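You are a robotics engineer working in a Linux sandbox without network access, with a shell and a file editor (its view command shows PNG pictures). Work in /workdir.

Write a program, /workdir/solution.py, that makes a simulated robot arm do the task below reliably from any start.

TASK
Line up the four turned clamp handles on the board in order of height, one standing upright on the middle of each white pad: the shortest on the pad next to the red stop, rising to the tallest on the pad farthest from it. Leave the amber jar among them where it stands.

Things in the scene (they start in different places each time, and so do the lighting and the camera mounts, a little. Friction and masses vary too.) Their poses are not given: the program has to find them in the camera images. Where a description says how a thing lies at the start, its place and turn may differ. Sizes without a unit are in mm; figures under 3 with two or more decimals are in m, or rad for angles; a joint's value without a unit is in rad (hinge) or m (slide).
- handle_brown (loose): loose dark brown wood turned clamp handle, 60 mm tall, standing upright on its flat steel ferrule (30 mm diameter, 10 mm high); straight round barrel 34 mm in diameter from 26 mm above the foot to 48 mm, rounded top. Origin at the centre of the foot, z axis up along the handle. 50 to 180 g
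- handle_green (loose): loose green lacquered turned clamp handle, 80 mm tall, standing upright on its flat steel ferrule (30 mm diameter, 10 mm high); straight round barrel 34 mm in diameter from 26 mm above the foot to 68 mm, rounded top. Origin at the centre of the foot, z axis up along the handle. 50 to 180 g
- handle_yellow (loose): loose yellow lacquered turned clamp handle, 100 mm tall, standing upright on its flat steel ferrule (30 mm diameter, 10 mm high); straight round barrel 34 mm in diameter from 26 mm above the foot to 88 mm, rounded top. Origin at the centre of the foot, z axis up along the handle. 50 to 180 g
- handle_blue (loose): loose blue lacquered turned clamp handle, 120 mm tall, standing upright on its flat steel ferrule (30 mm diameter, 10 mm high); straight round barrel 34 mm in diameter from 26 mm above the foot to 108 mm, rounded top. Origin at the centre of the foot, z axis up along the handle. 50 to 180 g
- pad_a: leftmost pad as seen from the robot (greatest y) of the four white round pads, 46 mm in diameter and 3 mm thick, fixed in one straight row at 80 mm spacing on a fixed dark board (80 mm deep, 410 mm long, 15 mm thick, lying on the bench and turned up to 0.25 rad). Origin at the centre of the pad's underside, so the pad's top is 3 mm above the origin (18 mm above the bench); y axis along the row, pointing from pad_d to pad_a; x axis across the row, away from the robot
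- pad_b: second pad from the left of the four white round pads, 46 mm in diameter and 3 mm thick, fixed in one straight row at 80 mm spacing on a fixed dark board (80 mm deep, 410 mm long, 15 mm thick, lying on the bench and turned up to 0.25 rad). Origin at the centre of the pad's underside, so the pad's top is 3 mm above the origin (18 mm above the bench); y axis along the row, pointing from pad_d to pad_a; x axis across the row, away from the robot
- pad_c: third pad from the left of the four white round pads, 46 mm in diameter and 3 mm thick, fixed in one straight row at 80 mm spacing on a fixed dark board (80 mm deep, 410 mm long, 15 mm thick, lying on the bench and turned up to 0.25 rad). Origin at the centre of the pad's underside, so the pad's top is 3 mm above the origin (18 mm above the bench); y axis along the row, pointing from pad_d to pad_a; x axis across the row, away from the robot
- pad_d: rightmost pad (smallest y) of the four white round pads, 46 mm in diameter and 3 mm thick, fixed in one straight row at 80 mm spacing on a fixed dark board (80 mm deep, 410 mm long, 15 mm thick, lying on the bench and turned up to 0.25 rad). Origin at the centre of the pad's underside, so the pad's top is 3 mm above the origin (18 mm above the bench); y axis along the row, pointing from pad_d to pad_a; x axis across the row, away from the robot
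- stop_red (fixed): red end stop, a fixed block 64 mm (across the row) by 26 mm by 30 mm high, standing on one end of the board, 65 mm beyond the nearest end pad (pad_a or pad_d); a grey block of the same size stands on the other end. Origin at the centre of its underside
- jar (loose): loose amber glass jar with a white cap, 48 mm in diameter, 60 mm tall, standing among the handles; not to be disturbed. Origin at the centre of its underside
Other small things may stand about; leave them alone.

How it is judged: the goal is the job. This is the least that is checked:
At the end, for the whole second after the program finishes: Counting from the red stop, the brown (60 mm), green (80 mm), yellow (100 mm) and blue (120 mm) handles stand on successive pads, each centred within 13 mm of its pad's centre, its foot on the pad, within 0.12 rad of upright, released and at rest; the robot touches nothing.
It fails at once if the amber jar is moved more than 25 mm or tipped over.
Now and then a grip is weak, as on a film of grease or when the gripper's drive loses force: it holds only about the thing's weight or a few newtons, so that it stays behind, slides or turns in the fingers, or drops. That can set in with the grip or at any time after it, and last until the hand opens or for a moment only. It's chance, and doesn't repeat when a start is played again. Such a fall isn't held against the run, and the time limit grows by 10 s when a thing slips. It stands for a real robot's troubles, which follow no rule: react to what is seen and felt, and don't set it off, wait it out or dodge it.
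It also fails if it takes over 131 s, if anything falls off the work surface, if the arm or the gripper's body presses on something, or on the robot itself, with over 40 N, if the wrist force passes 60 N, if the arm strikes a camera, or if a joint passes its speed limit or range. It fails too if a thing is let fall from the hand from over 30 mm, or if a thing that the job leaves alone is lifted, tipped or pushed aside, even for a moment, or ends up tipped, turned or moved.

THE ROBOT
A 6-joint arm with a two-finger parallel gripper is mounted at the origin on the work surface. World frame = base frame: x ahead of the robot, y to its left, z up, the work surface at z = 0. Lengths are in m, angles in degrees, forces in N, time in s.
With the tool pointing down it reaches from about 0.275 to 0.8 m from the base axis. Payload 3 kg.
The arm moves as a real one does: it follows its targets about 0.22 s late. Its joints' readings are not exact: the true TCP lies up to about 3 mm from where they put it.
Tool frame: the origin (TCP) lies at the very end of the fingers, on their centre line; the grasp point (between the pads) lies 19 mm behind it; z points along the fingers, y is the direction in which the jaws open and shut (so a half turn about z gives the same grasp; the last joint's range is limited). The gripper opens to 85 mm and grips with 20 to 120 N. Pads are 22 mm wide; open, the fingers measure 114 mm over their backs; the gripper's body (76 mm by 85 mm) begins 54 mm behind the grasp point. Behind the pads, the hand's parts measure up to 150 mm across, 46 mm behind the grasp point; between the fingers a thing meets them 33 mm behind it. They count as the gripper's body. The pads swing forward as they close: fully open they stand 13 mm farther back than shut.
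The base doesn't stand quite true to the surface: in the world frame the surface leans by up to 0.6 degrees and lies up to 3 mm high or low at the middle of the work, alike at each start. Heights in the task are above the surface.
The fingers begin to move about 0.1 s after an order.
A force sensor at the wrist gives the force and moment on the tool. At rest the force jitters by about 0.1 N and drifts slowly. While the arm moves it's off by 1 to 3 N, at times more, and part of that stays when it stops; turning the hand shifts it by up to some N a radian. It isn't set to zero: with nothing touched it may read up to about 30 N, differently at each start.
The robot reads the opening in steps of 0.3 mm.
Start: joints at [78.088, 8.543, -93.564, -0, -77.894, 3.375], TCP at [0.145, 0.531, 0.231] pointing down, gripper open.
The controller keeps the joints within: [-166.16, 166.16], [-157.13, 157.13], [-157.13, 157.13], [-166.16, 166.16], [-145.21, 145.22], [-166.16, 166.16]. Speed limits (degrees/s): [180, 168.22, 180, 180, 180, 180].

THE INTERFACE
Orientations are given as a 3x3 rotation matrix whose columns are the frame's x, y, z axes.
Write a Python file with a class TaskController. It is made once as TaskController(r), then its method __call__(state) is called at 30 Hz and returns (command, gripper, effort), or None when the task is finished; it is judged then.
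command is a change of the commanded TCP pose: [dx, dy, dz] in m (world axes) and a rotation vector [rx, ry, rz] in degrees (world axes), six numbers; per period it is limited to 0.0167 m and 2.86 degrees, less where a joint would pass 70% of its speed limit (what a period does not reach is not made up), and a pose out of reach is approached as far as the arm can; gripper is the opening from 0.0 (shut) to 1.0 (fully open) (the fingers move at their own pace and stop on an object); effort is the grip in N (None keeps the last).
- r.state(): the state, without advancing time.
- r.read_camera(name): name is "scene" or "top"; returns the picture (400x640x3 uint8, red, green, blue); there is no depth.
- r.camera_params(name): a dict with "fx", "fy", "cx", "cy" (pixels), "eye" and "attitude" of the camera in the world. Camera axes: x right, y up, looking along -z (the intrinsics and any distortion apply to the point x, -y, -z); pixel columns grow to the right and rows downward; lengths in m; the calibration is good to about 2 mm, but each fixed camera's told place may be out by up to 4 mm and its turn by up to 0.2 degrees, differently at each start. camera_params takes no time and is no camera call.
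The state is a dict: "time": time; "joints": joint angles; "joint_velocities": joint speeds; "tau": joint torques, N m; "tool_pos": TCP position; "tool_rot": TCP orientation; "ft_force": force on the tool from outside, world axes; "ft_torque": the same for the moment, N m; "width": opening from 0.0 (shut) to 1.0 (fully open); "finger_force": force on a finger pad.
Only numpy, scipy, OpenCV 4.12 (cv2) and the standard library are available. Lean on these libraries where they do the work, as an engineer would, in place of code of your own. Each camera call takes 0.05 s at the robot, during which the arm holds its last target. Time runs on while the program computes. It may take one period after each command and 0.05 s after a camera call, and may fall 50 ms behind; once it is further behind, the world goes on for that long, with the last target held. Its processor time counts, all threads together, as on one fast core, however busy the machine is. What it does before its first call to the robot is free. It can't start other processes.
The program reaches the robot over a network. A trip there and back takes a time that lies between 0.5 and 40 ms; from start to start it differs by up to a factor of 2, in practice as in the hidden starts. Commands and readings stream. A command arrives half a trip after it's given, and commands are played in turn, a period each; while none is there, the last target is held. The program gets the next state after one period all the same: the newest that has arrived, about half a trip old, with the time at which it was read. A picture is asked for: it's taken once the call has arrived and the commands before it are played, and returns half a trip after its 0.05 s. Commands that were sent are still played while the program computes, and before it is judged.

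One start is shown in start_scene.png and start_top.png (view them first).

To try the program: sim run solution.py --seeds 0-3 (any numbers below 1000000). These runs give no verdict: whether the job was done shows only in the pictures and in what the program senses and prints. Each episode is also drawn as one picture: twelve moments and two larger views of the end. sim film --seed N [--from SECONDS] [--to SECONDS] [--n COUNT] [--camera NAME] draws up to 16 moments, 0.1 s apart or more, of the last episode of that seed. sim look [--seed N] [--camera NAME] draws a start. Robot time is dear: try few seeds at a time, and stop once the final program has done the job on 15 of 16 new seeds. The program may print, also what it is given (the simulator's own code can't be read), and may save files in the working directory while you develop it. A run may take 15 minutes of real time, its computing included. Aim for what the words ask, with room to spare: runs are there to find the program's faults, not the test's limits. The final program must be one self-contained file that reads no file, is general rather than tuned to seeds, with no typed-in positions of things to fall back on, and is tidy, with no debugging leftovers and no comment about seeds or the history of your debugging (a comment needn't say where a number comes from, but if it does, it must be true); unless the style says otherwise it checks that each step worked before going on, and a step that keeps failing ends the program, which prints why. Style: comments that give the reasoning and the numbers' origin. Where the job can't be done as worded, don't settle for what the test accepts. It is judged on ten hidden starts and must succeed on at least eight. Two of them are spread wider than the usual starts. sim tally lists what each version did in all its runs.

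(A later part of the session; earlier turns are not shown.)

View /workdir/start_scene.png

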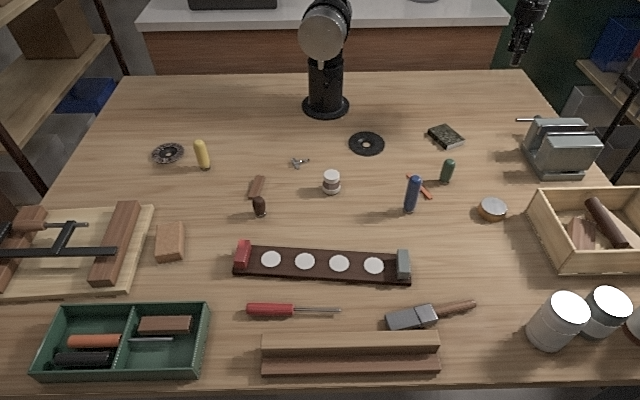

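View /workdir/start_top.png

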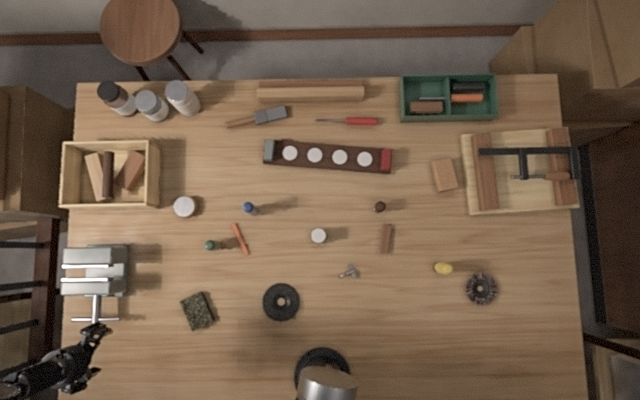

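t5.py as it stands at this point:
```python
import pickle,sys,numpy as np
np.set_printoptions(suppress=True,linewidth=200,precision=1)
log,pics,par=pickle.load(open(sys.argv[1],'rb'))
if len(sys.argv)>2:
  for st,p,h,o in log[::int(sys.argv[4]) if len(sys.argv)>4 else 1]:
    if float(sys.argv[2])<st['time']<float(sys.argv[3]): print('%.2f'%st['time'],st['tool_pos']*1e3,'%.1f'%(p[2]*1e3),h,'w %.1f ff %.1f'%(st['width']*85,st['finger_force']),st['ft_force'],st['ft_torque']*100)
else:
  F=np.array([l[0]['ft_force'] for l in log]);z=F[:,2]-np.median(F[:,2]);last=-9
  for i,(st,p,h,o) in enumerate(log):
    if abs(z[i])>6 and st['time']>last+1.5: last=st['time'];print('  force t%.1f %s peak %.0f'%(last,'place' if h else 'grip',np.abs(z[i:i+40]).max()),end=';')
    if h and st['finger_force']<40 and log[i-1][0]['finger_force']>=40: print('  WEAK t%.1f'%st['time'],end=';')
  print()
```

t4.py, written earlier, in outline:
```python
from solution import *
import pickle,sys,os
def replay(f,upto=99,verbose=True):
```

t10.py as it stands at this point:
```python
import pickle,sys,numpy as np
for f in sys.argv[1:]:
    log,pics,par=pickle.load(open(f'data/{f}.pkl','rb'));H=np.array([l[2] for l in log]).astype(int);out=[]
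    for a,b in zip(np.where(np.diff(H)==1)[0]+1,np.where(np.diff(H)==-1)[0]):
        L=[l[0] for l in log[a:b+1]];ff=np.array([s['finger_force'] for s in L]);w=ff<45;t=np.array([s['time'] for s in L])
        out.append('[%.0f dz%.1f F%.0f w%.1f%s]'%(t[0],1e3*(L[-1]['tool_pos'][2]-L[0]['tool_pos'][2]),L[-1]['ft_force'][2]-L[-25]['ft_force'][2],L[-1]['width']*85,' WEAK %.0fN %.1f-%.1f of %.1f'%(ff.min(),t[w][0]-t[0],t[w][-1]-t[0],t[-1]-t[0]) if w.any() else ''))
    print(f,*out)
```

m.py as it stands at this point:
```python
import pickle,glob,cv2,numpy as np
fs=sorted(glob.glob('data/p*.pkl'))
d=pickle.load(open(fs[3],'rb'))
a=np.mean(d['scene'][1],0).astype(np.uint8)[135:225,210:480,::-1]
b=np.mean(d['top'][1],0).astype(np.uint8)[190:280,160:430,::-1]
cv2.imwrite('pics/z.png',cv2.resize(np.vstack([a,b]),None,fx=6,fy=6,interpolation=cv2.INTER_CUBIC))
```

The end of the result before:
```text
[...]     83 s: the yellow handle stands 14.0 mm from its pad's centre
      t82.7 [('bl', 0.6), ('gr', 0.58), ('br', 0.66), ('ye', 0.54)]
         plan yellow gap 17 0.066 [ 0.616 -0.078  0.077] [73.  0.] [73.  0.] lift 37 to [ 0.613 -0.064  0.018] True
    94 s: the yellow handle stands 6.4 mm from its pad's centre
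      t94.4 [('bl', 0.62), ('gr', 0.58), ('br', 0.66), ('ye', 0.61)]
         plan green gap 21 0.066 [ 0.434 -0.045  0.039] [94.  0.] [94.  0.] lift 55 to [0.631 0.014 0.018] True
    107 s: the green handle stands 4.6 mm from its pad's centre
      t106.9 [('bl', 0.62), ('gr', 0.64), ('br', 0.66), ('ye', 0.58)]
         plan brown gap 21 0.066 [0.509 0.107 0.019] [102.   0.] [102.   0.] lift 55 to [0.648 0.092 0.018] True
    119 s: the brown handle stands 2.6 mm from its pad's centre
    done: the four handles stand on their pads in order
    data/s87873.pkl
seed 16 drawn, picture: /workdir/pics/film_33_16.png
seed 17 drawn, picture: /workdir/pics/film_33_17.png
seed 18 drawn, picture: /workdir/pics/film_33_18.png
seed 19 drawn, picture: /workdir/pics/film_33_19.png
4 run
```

```bash
cd /workdir; sim film --seed 16 --from 14 --to 23 --n 12; cp pics/part_0_16.png pics/a16.png 2>/dev/null; ls -t pics | head -3; python3 t5.py data/s53380.pkl 24.5 28 3
cat > t12.py <<'E'
from t4 import *
rows=[]
for f in sys.argv[1:]:
    s,_=next(replay(f'data/{f}.pkl',1,False))
    for (t,ims,exp),n,foot,axis,pose in pickle.load(open(f'data/{f}.pkl.held','rb')):
        for m,(a,b) in exp.items(): s.handles[m]=Thing(m,a,b)
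        for c,cn in zip(s.cameras,('top','scene')): c.take(ims[cn])
        h=Thing(n,foot,axis);r=s.held(h,pose);print(f,round(t),n,s.dbg,r);row=[]
        vs=s.views(n,pose[:3]+hand_corners(2*RADIUS)@rotations(pose).T)
        for v,cn in zip(vs,('top','scene')):
            uv=v.camera.project(h.middle)[0].round();g=lambda im:cv2.resize(cv2.getRectSubPix(np.ascontiguousarray(im),(80,80),tuple(uv)),None,fx=4,fy=4,interpolation=cv2.INTER_CUBIC)
            a=g(ims[cn][0][...,::-1])
            for hh,col in((h,(0,0,255)),(r,(0,255,0))):
                if hh:
                    for p in as_pairs(v.outline(hh.foot[None],hh.axis[None],9,True)[0])[0]: cv2.circle(a,np.rint((p-uv+40)*4-.5).astype(int).tolist(),1,col,-1)
            row+=[a,g(np.uint8(np.dstack([1-v.telling,v.colour,v.colour])*255))]
        rows.append(np.hstack(row))
cv2.imwrite('pics/z.png',np.vstack(rows[:7]))
E
python3 t12.py s63296 s87873
```

View /workdir/pics/z.png

View /workdir/pics/film_33_16.png

View /workdir/pics/film_33_17.png

```text
picture: /workdir/pics/part_1_16.png
part_1_16.png
film_33_19.png
film_33_18.png
24.54 [ 746.6 -169.8  128.3] 71.2 False w 65.9 ff 0.0 [13.7  1.6 -4. ] [-31.7  51.1  39.7]
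24.64 [ 746.6 -169.5  105.2] 55.4 False w 65.9 ff 0.0 [13.9  2.2 -3.8] [-30.9  50.6  39.9]
24.74 [ 746.5 -169.8   83.5] 49.9 False w 65.9 ff 0.0 [14.6  2.8 -4.1] [-32.7  50.7  40.5]
24.84 [ 745.9 -170.4   66.5] 49.5 False w 65.9 ff 0.0 [14.6  1.7 -4.2] [-32.6  50.9  38.9]
24.94 [ 745.5 -170.7   57.1] 49.5 False w 65.9 ff 0.0 [14.5  2.1 -4.3] [-31.   49.4  38.1]
25.04 [ 745.4 -171.9   53.4] 49.5 False w 65.9 ff 0.0 [14.4  2.2 -4.3] [-31.   51.8  39.4]
25.14 [ 745.5 -172.5   52.1] 49.5 False w 65.9 ff 0.0 [14.5  2.2 -3.8] [-30.4  50.7  39.6]
25.24 [ 745.5 -172.6   51.4] 47.8 False w 65.9 ff 0.0 [14.7  2.1 -3.7] [-31.4  51.   39.3]
25.34 [ 745.4 -172.7   50.6] 45.3 False w 65.9 ff 0.0 [14.3  2.1 -3.7] [-30.   51.2  39.4]
25.44 [ 745.3 -172.7   48.9] 42.8 False w 65.9 ff 0.0 [14.4  2.1 -3.6] [-30.2  51.6  39.5]
25.54 [ 745.2 -172.7   46.6] 40.3 False w 65.9 ff 0.0 [14.7  2.2 -4. ] [-30.9  50.9  39.4]
25.64 [ 745.2 -172.7   44.1] 37.8 False w 65.9 ff 0.0 [14.4  2.2 -3.8] [-29.9  52.4  39.4]
25.74 [ 745.1 -172.7   41.6] 35.3 False w 65.9 ff 0.0 [14.4  1.9 -4. ] [-29.6  50.8  38.3]
25.84 [ 745.1 -172.7   39.1] 32.8 False w 65.9 ff 0.0 [14.1  1.9 -4. ] [-28.7  50.8  38.3]
25.94 [ 745.1 -172.7   36.6] 30.3 False w 65.9 ff 0.0 [14.4  1.9 -4. ] [-29.3  52.   38.4]
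26.04 [ 745.1 -172.7   34.1] 27.8 False w 65.9 ff 0.0 [14.8  2.2 -3.9] [-30.2  51.2  38.7]
26.14 [ 745.1 -172.7   31.7] 25.3 False w 65.9 ff 0.0 [14.6  1.8 -4.1] [-30.2  50.7  38.6]
26.24 [ 745.1 -172.7   29.2] 22.8 False w 65.9 ff 0.0 [14.5  2.1 -3.9] [-29.6  51.1  38. ]
26.34 [ 745.1 -172.7   26.6] 20.3 False w 65.9 ff 0.0 [14.5  2.1 -4.2] [-29.9  52.   38.3]
26.44 [ 745.2 -172.7   24.5] 17.8 False w 65.9 ff 4.9 [14.9  2.4  5.9] [60.3 27.2 35.2]
26.54 [ 745.4 -172.7   23.9] 25.0 False w 65.9 ff 9.5 [15.1  2.9 15. ] [155.    9.7  34.7]
26.64 [ 745.4 -172.7   24. ] 31.5 False w 65.9 ff 9.4 [15.1  2.9 14.8] [153.2   9.6  35. ]
26.74 [ 745.4 -172.7   24. ] 50.4 False w 65.9 ff 9.4 [15.1  2.9 14.9] [152.9   8.8  35.3]
26.84 [ 744.5 -172.5   25.6] 78.0 False w 65.9 ff 0.1 [14.6  2.1 -4.5] [-35.4  45.5  36.7]
26.94 [ 741.2 -171.6   36.9] 107.1 False w 65.9 ff 0.0 [13.9  3.  -5.6] [-34.8  50.9  41. ]
27.04 [ 741.8 -172.5   63.2] 136.2 False w 65.9 ff 0.0 [14.8  2.3 -4.2] [-29.6  50.5  39.1]
27.14 [ 743.6 -174.1   93. ] 161.8 False w 65.9 ff 0.0 [15.   1.3 -4.3] [-29.4  50.6  38. ]
27.24 [ 744.2 -174.4  120.9] 176.4 False w 65.9 ff 0.0 [14.1  1.4 -4.3] [-27.8  51.3  38.2]
27.34 [ 744.6 -174.3  144.9] 179.9 False w 65.9 ff 0.0 [13.7  1.8 -3.3] [-27.7  51.1  39. ]
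27.44 [ 744.9 -173.9  161.6] 180.0 False w 65.9 ff 0.0 [14.7  1.9 -3.5] [-28.   51.5  39.1]
27.54 [ 745.  -173.2  170.9] 180.4 False w 60.4 ff 0.0 [14.5  2.4 -3.2] [-28.8  50.8  38.6]
27.64 [ 744.4 -172.7  177. ] 181.4 False w 56.1 ff 0.0 [15.3  1.8 -3.9] [-31.2  49.5  38.2]
27.74 [ 741.9 -164.7  179.9] 183.0 False w 56.1 ff 0.0 [14.3  0.1 -3.3] [-39.8  50.1  39.7]
27.84 [ 738.9 -140.7  180.8] 184.7 False w 56.1 ff 0.0 [15.   1.5 -3.8] [-37.2  48.9  39.2]
27.94 [ 731.9 -106.   183.3] 186.4 False w 56.1 ff 0.0 [16.4  1.3 -4.4] [-31.7  51.6  39.7]
s63296 64 green (np.float32(0.07049278), np.float32(0.11591156), np.float64(-27.0), array([-0.004, -0.003])) None
s63296 82 green (np.float32(0.046714798), np.float32(0.077087104), np.float64(-27.0), array([ 0.02 , -0.003])) None
s63296 100 green (np.float32(0.17845877), np.float32(0.17845877), np.float64(-6.000000000000001), array([ 0.016, -0.003])) None
s63296 118 brown (np.float32(0.0016067349), np.float32(0.0016067349), np.float64(-3.0000000000000004), array([0.024, 0.003])) None
s87873 47 yellow (np.float32(0.03552942), np.float32(0.0916976), np.float64(-29.999999999999996), array([ 0.008, -0.003])) None
s87873 65 yellow (np.float32(0.012494881), np.float32(0.026298536), np.float64(21.0), array([ 0.02 , -0.003])) None
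```

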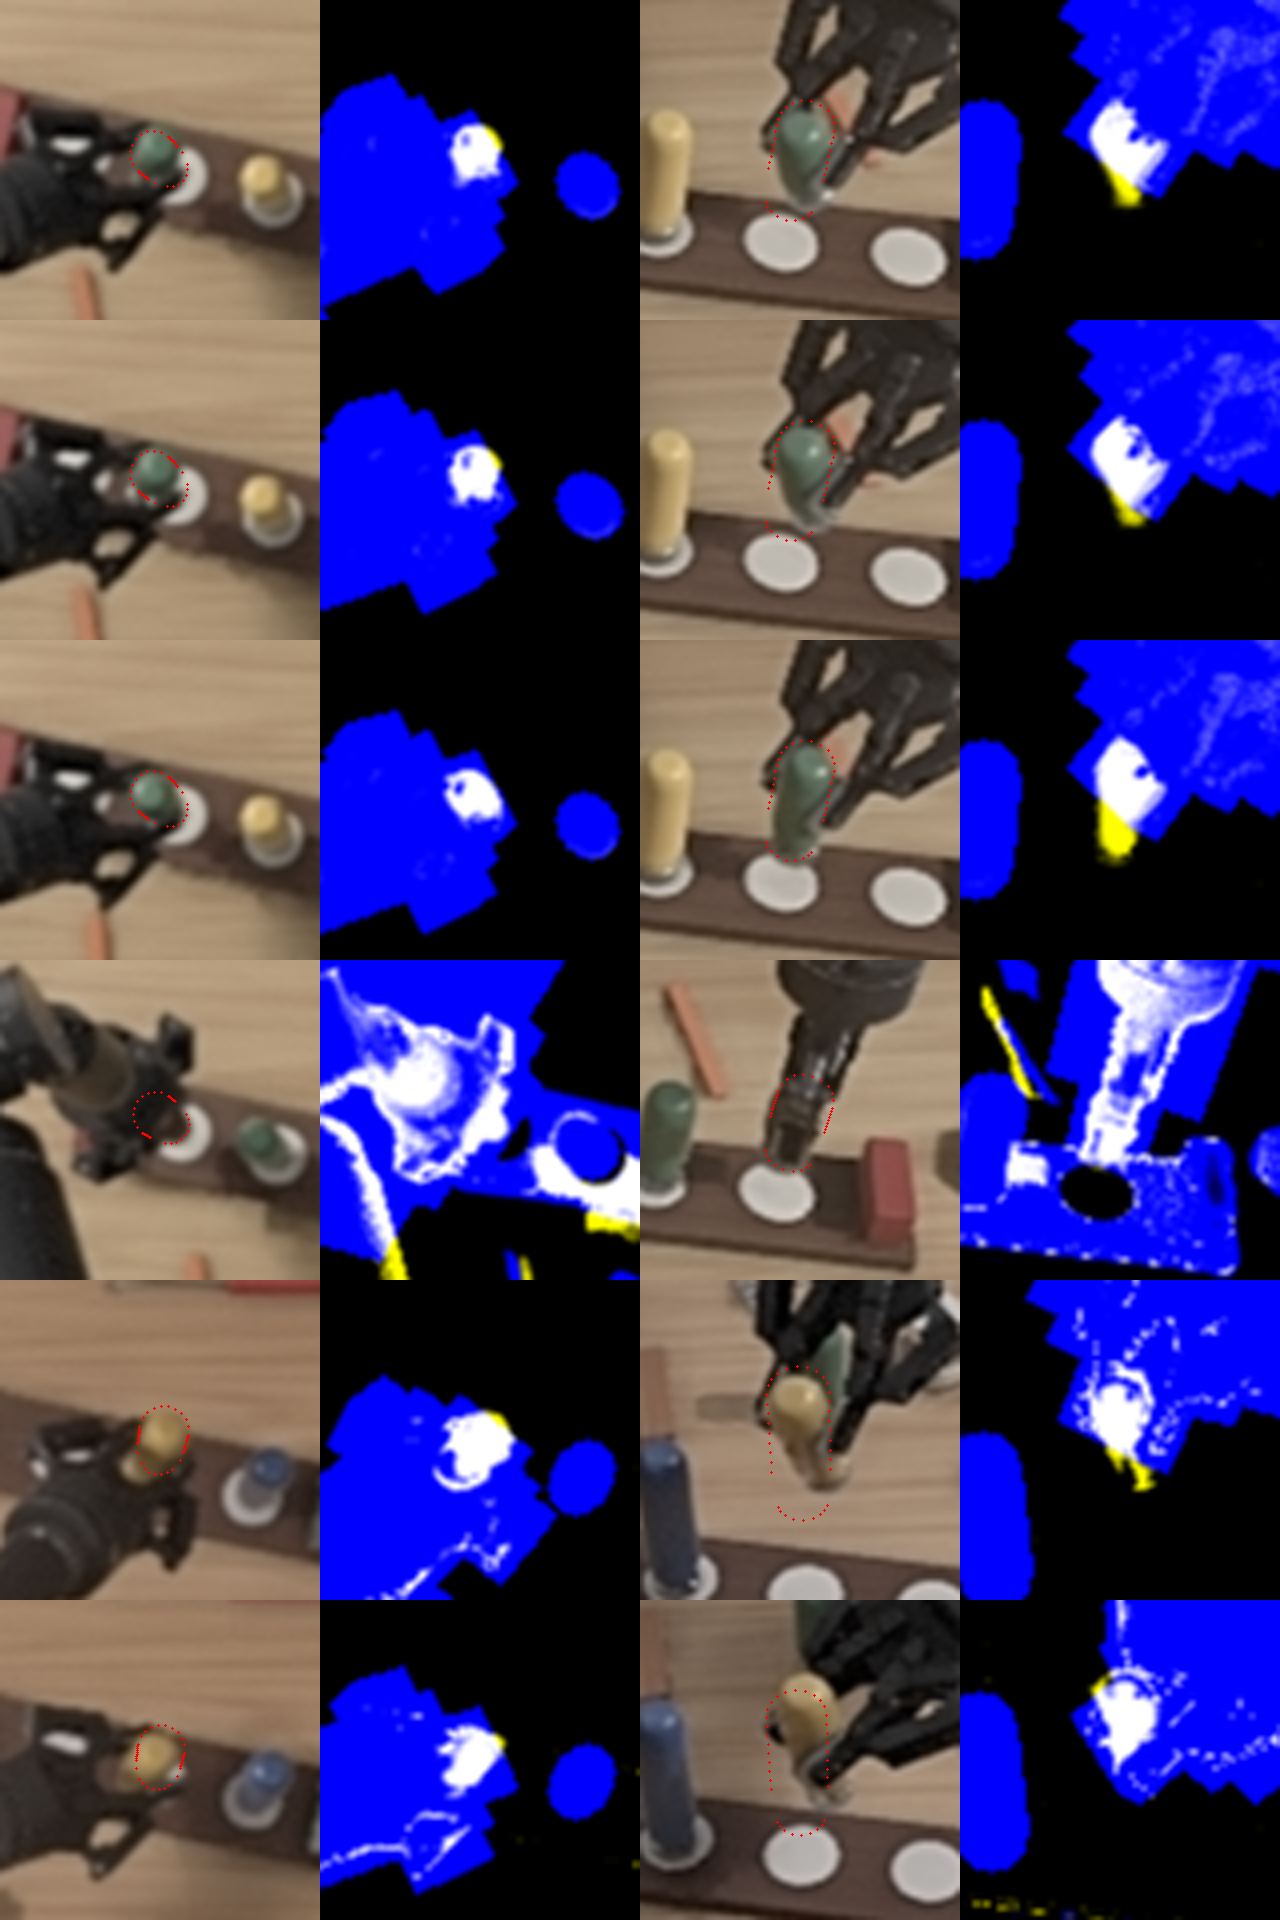

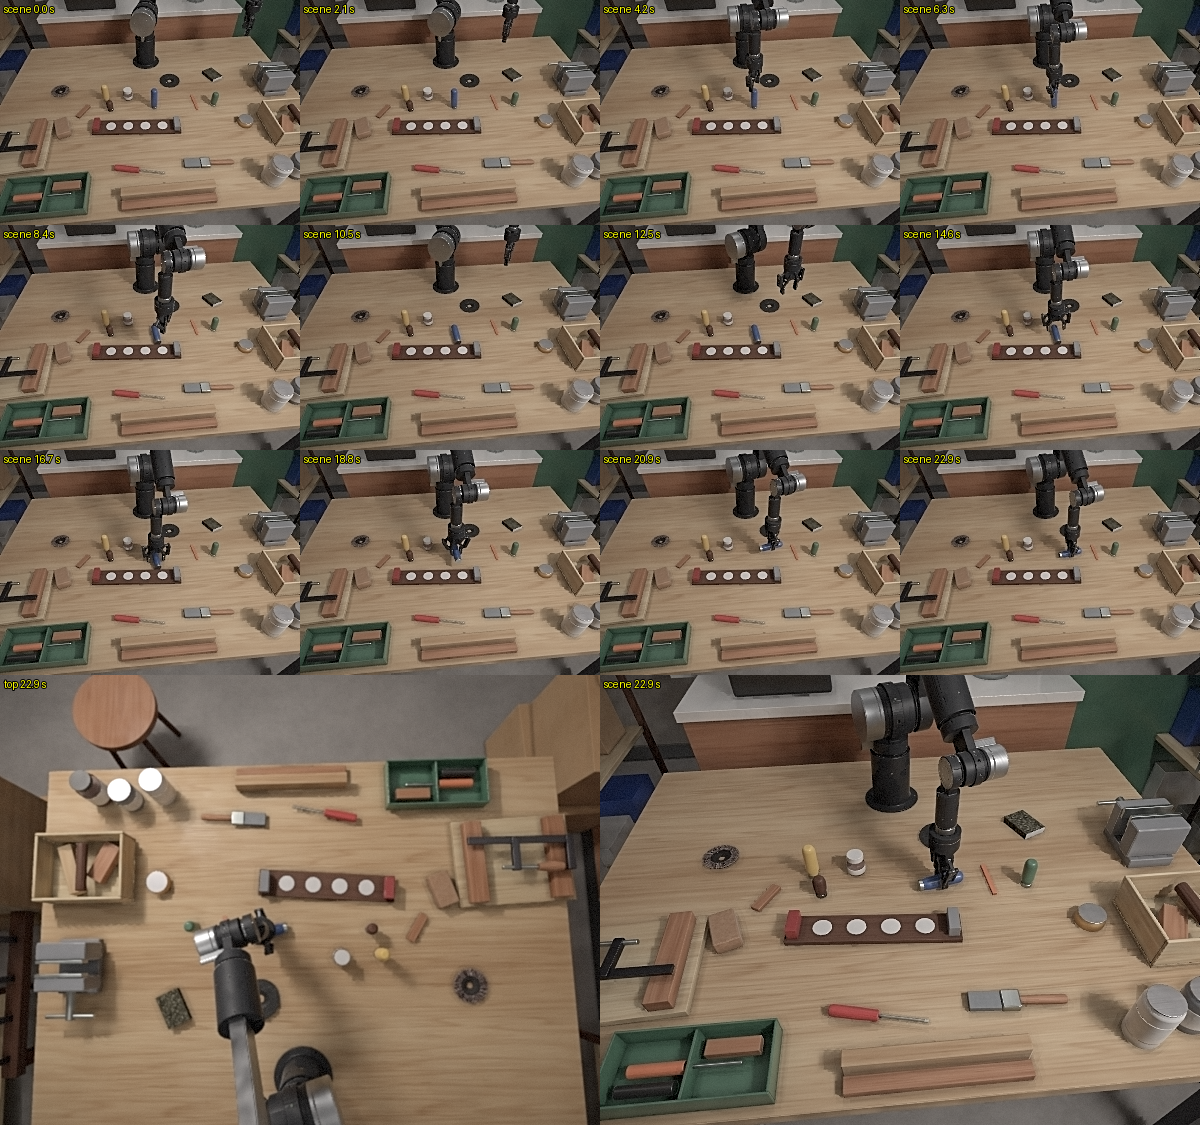

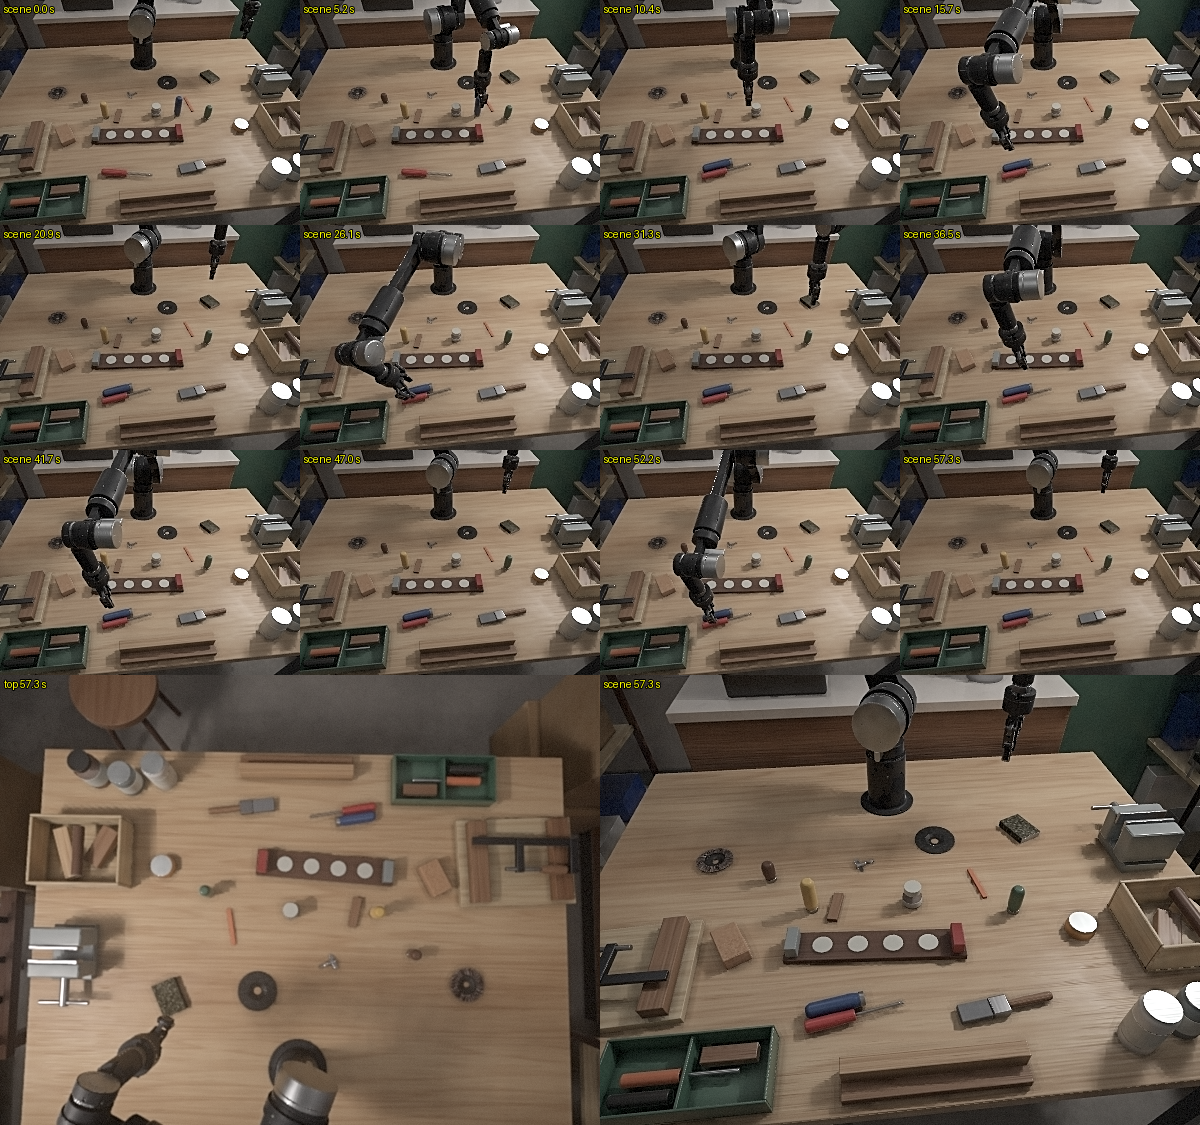

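```bash
cd /workdir; cat > t13.py <<'E'
from t4 import *
rows=[];last={}
for f,n in (('s87873','yellow'),('s63296','green')):
  for s,ims in replay(f'data/{f}.pkl',99,False):
    h=s.handles[n]
    if n in last and np.linalg.norm(last[n]-h.foot)>.005: rows.append(draw(s,ims,[n],R=64,k=4));print(n,h)
    last[n]=h.foot
rows+=[rows[0]*0]*(-len(rows)%3)
cv2.imwrite('pics/z.png',np.vstack([np.hstack(rows[i:i+3]) for i in range(0,len(rows),3)]))
E
python3 t13.py; python3 t5.py data/s63296.pkl 37 40.5 3;  python3 t5.py data/s63296.pkl 44.5 46.5 2; python3 t10.py s87873 s63296
```

View /workdir/pics/z.png

```text
yellow Thing(name='yellow', foot=array([ 0.398, -0.347,  0.017]), axis=array([-0.355,  0.935,  0.   ]), score=np.float32(0.49536055))
yellow Thing(name='yellow', foot=array([ 0.641, -0.096,  0.017]), axis=array([ 0.906, -0.424,  0.   ]), score=np.float32(0.41933653))
yellow Thing(name='yellow', foot=array([ 0.635, -0.093,  0.017]), axis=array([ 0.903, -0.43 ,  0.   ]), score=np.float32(0.41765094))
yellow Thing(name='yellow', foot=array([ 0.598, -0.032,  0.018]), axis=array([0., 0., 1.]), score=np.float32(0.39729562))
yellow Thing(name='yellow', foot=array([ 0.615, -0.078,  0.018]), axis=array([0., 0., 1.]), score=np.float32(0.54911125))
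yellow Thing(name='yellow', foot=array([ 0.607, -0.062,  0.018]), axis=array([0., 0., 1.]), score=np.float32(0.6066638))
green Thing(name='green', foot=array([ 0.66 , -0.076,  0.017]), axis=array([0.977, 0.213, 0.   ]), score=np.float32(0.50875384))
green Thing(name='green', foot=array([ 0.669, -0.041,  0.017]), axis=array([-0.135, -0.991,  0.   ]), score=np.float32(0.51923686))
green Thing(name='green', foot=array([ 0.659, -0.12 ,  0.017]), axis=array([0.076, 0.997, 0.   ]), score=np.float32(0.5389638))
green Thing(name='green', foot=array([0.518, 0.246, 0.017]), axis=array([-0.512,  0.859,  0.   ]), score=np.float32(0.5466569))
green Thing(name='green', foot=array([0.508, 0.24 , 0.017]), axis=array([-0.533,  0.846,  0.   ]), score=np.float32(0.598445))
green Thing(name='green', foot=array([0.569, 0.178, 0.018]), axis=array([0., 0., 1.]), score=np.float32(0.59490234))
37.06 [700.  -65.5  56.9] 44.0 False w 65.9 ff 0.0 [ -4.3 -10.    0.5] [ 0.5  2.7 35.6]
37.16 [699.6 -65.7  49.9] 44.0 False w 65.9 ff 0.0 [-4.5 -9.7  0.8] [-0.3  3.  36.1]
37.26 [699.7 -65.9  47.4] 44.0 False w 65.9 ff 0.0 [ -4.2 -10.    0.9] [ 0.3  3.6 36.1]
37.36 [699.8 -66.1  46.4] 44.0 False w 65.9 ff 0.0 [-4.5 -9.7  1. ] [ 0.5  3.6 35.4]
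37.46 [699.7 -66.1  45.7] 41.5 False w 65.9 ff 0.0 [-4.4 -9.8  0.9] [ 0.5  4.4 36.2]
37.56 [699.6 -66.1  44.6] 39.0 False w 65.9 ff 0.0 [-4.5 -9.9  1.3] [-0.1  3.7 36.5]
37.66 [699.6 -66.1  42.7] 36.5 False w 65.9 ff 0.0 [-4.8 -9.9  0.9] [ 0.4  3.4 36.8]
37.76 [699.4 -66.1  40.2] 34.0 False w 65.9 ff 0.0 [ -4.6 -10.1   0.8] [-0.9  3.3 36.4]
37.86 [699.3 -66.1  37.7] 31.5 False w 65.9 ff 0.0 [-4.7 -9.8  1. ] [ 0.5  3.8 37.2]
37.96 [699.3 -66.1  35.2] 29.0 False w 65.9 ff 0.0 [-5.  -9.8  0.7] [-0.2  3.3 36.8]
38.06 [699.3 -66.1  32.8] 26.5 False w 65.9 ff 0.0 [-4.6 -9.7  1.2] [ 0.2  2.5 35.3]
38.16 [699.3 -66.1  30.3] 24.0 False w 65.9 ff 0.0 [-4.3 -9.6  0.7] [-0.3  2.4 35.2]
38.26 [699.3 -66.1  27.8] 21.5 False w 65.9 ff 0.0 [-4.2 -9.8  1.1] [ 0.5  3.4 36. ]
38.36 [699.3 -66.1  25.3] 19.0 False w 65.9 ff 0.0 [-4.6 -9.9  1. ] [-0.5  3.2 36.1]
38.46 [699.3 -66.1  22.8] 16.5 False w 65.9 ff 0.0 [-4.5 -9.9  0.7] [-1.2  2.5 35.9]
38.56 [699.3 -66.1  20.3] 14.0 False w 65.9 ff 0.0 [-4.7 -9.8  0.8] [ 0.8  3.4 35.5]
38.66 [699.3 -66.1  17.8] 11.5 False w 65.9 ff 0.0 [-4.5 -9.8  0.9] [-1.   3.6 35.4]
38.76 [699.3 -66.1  15.3] 9.0 False w 65.9 ff 0.0 [-4.4 -9.8  1.3] [-0.2  4.2 35.6]
38.86 [699.3 -66.1  12.8] 6.5 False w 65.9 ff 0.0 [-4.1 -9.9  0.9] [-0.9  3.9 35.8]
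38.96 [699.3 -66.1  10.3] 4.0 False w 65.9 ff 0.0 [ -4.2 -10.    0.8] [-0.3  2.8 36.1]
39.06 [699.3 -66.1   7.8] 1.5 False w 65.9 ff 0.0 [-4.  -9.9  0.9] [-0.4  2.7 35.9]
39.16 [699.3 -66.1   5.3] -1.0 False w 65.9 ff 0.0 [-4.4 -9.6  1. ] [ 0.8  3.  36.5]
39.26 [699.3 -66.1   2.8] -3.5 False w 65.9 ff 0.0 [-4.3 -9.8  0.9] [-0.4  3.7 35.2]
39.36 [699.3 -66.1   0.3] -4.5 False w 65.9 ff 0.0 [ -4.7 -10.    1.1] [-0.8  3.4 36.1]
39.46 [699.3 -66.1  -1.8] -5.5 False w 65.9 ff 0.0 [-4.5 -9.6  0.9] [-0.7  3.3 36.1]
39.56 [699.2 -66.1  -3.4] -6.5 False w 65.9 ff 0.0 [-4.3 -9.7  0.9] [ 0.3  2.9 35.9]
39.66 [699.3 -66.1  -4.5] -7.5 False w 65.9 ff 3.6 [-5.3 -8.9  7.3] [36.9 21.5 36.4]
39.76 [699.3 -66.1  -4.5] -4.4 False w 65.9 ff 6.8 [-6.9 -9.  14.7] [63.8 59.6 43.9]
39.86 [699.3 -66.1  -4.5] -3.4 False w 65.9 ff 6.8 [-6.8 -9.1 14.6] [61.1 59.4 43.9]
39.96 [699.3 -66.1  -4.5] -0.7 False w 65.9 ff 6.8 [-6.8 -9.1 14.5] [61.3 60.1 44.2]
40.06 [699.3 -66.1  -4.5] 2.5 False w 65.9 ff 6.8 [-6.9 -9.  14.6] [62.  59.6 43.7]
40.16 [699.3 -66.1  -4.5] 4.0 False w 65.9 ff 6.8 [-6.8 -9.1 14.5] [61.  59.5 43.9]
40.26 [699.3 -66.1  -4.5] 4.3 False w 65.9 ff 3.4 [-2.  -9.6  7.7] [ 28.  -37.9  27.3]
40.36 [698.1 -66.1  -4.1] 4.3 False w 65.9 ff 0.0 [-4.5 -9.7  0.5] [-0.6  3.4 35.3]
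40.46 [697.5 -66.   -1.9] 4.3 False w 65.9 ff 0.0 [-4.3 -9.7  0.3] [-1.2  2.  35.2]
44.56 [660.7 -79.1  39.4] 35.6 True w 32.1 ff 59.3 [ -6.5 -11.2   0.1] [-3.7  4.2 20.8]
44.62 [660.7 -79.1  38.9] 34.0 True w 32.1 ff 59.3 [ -6.7 -11.3  -0. ] [-4.3  3.8 20.7]
44.69 [660.7 -79.1  38. ] 32.4 True w 32.1 ff 59.3 [ -6.6 -11.4   0.3] [-3.6  3.3 21.2]
44.76 [660.7 -79.1  36.7] 30.8 True w 32.1 ff 59.3 [ -6.5 -11.4   0.1] [-3.3  3.9 20.9]
44.83 [660.6 -79.1  35.2] 29.2 True w 32.1 ff 59.3 [ -6.2 -11.1  -0. ] [-3.7  4.2 20.1]
44.89 [660.5 -79.   33.6] 27.6 True w 32.1 ff 59.3 [ -6.7 -11.2  -0. ] [-4.1  3.3 20.6]
44.96 [660.4 -79.   32. ] 26.0 True w 32.1 ff 59.3 [ -6.5 -11.2  -0.1] [-3.2  4.2 20.7]
45.02 [660.5 -79.   30.5] 24.4 True w 32.1 ff 59.3 [ -6.3 -11.4   0. ] [-3.5  4.5 21.3]
45.09 [660.5 -79.   28.9] 22.8 True w 32.1 ff 59.3 [ -6.5 -11.1  -0.2] [-3.4  3.9 21.1]
45.16 [660.5 -79.   27.3] 21.2 True w 32.1 ff 59.3 [ -6.5 -11.3   0. ] [-4.   3.9 20.3]
45.23 [660.5 -79.   25.7] 19.6 True w 32.1 ff 59.3 [ -6.2 -11.4   0.1] [-3.7  4.5 21.5]
45.29 [660.5 -79.   24.1] 18.0 True w 32.1 ff 59.3 [ -6.2 -11.4   0.1] [-3.1  3.1 21. ]
45.36 [660.5 -79.   22.5] 16.4 True w 32.1 ff 59.3 [ -6.4 -11.5   0.1] [-4.   3.3 20.9]
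45.42 [660.5 -79.   20.9] 14.8 True w 32.1 ff 59.3 [ -6.6 -11.3   0. ] [-3.4  4.2 21.4]
45.49 [660.5 -79.   19.3] 13.2 True w 32.1 ff 59.3 [ -6.3 -11.3  -0.2] [-3.6  3.  21.3]
45.56 [660.5 -79.   17.7] 11.6 True w 32.1 ff 59.3 [ -6.3 -11.4  -0.2] [-2.7  3.  21.7]
45.62 [660.5 -79.   16.1] 10.0 True w 32.1 ff 59.3 [ -6.6 -11.4  -0.3] [-3.3  3.2 20.3]
45.69 [660.5 -79.   14.5] 8.4 True w 32.1 ff 59.3 [ -6.6 -11.4  -0.3] [-3.7  3.7 20.2]
45.76 [660.5 -79.   12.9] 6.8 True w 32.1 ff 59.3 [ -6.6 -11.3  -0.2] [-2.7  4.1 21.3]
45.83 [660.5 -79.   11.3] 5.2 True w 32.1 ff 59.3 [ -6.6 -11.2  -0.3] [-2.8  3.7 20.2]
45.89 [660.5 -79.    9.7] 3.6 True w 32.1 ff 59.3 [ -6.6 -11.5   0. ] [-3.3  4.8 21.5]
45.96 [660.5 -79.    8.1] 2.9 True w 32.1 ff 59.3 [ -6.7 -11.6  -0.1] [-2.9  4.2 20.8]
46.02 [660.5 -79.    6.6] 2.3 True w 32.1 ff 59.3 [ -6.5 -11.5  -0.3] [-3.2  4.3 22. ]
46.09 [660.4 -79.    5.3] 1.6 True w 32.1 ff 59.3 [ -6.4 -11.4  -0.2] [-3.6  4.3 21.2]
46.16 [660.4 -79.    4.2] 0.9 True w 32.1 ff 59.3 [ -6.4 -11.7   0. ] [-4.7  4.7 22. ]
46.23 [660.5 -79.1   3.8] 3.9 True w 32.1 ff 60.9 [ -8.3 -12.1  15.1] [-8.6 44.1 22.1]
46.29 [660.5 -79.1   3.8] 3.9 True w 32.1 ff 61.0 [ -8.4 -12.   15.5] [-7.9 44.4 23.1]
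46.36 [660.5 -79.1   3.8] 3.9 True w 32.1 ff 61.0 [ -8.4 -12.   15.5] [-7.8 44.4 22.3]
46.42 [660.5 -79.1   3.8] 3.9 False w 32.1 ff 61.0 [ -8.4 -12.   15.4] [-7.7 44.7 22.4]
46.49 [660.4 -79.    3.7] 3.9 False w 33.4 ff 9.7 [ -5.1 -11.3   3.9] [ -8.5 -13.2  21.3]
s87873 [6 dz57.7 F2 w14.9 WEAK 0N 1.0-1.4 of 1.4] [13 dz15.9 F11 w32.8] [28 dz55.4 F1 w14.9 WEAK 0N 1.3-1.8 of 1.8] [41 dz67.7 F21 w32.1] [62 dz61.6 F9 w32.1] [76 dz2.8 F16 w34.1] [88 dz0.1 F14 w32.4] [99 dz17.7 F14 w32.4] [112 dz17.5 F14 w32.4]
s63296 [6 dz55.2 F7 w23.0 WEAK 0N 2.3-2.6 of 2.8] [15 dz16.6 F16 w32.4] [28 dz106.5 F0 w16.2 WEAK 0N 2.2-2.6 of 2.6] [41 dz-0.2 F16 w32.1] [58 dz52.7 F17 w32.1] [77 dz50.6 F14 w32.4] [95 dz50.9 F25 w32.1] [112 dz24.3 F30 w32.1 WEAK 5N 3.1-3.2 of 7.7]
```

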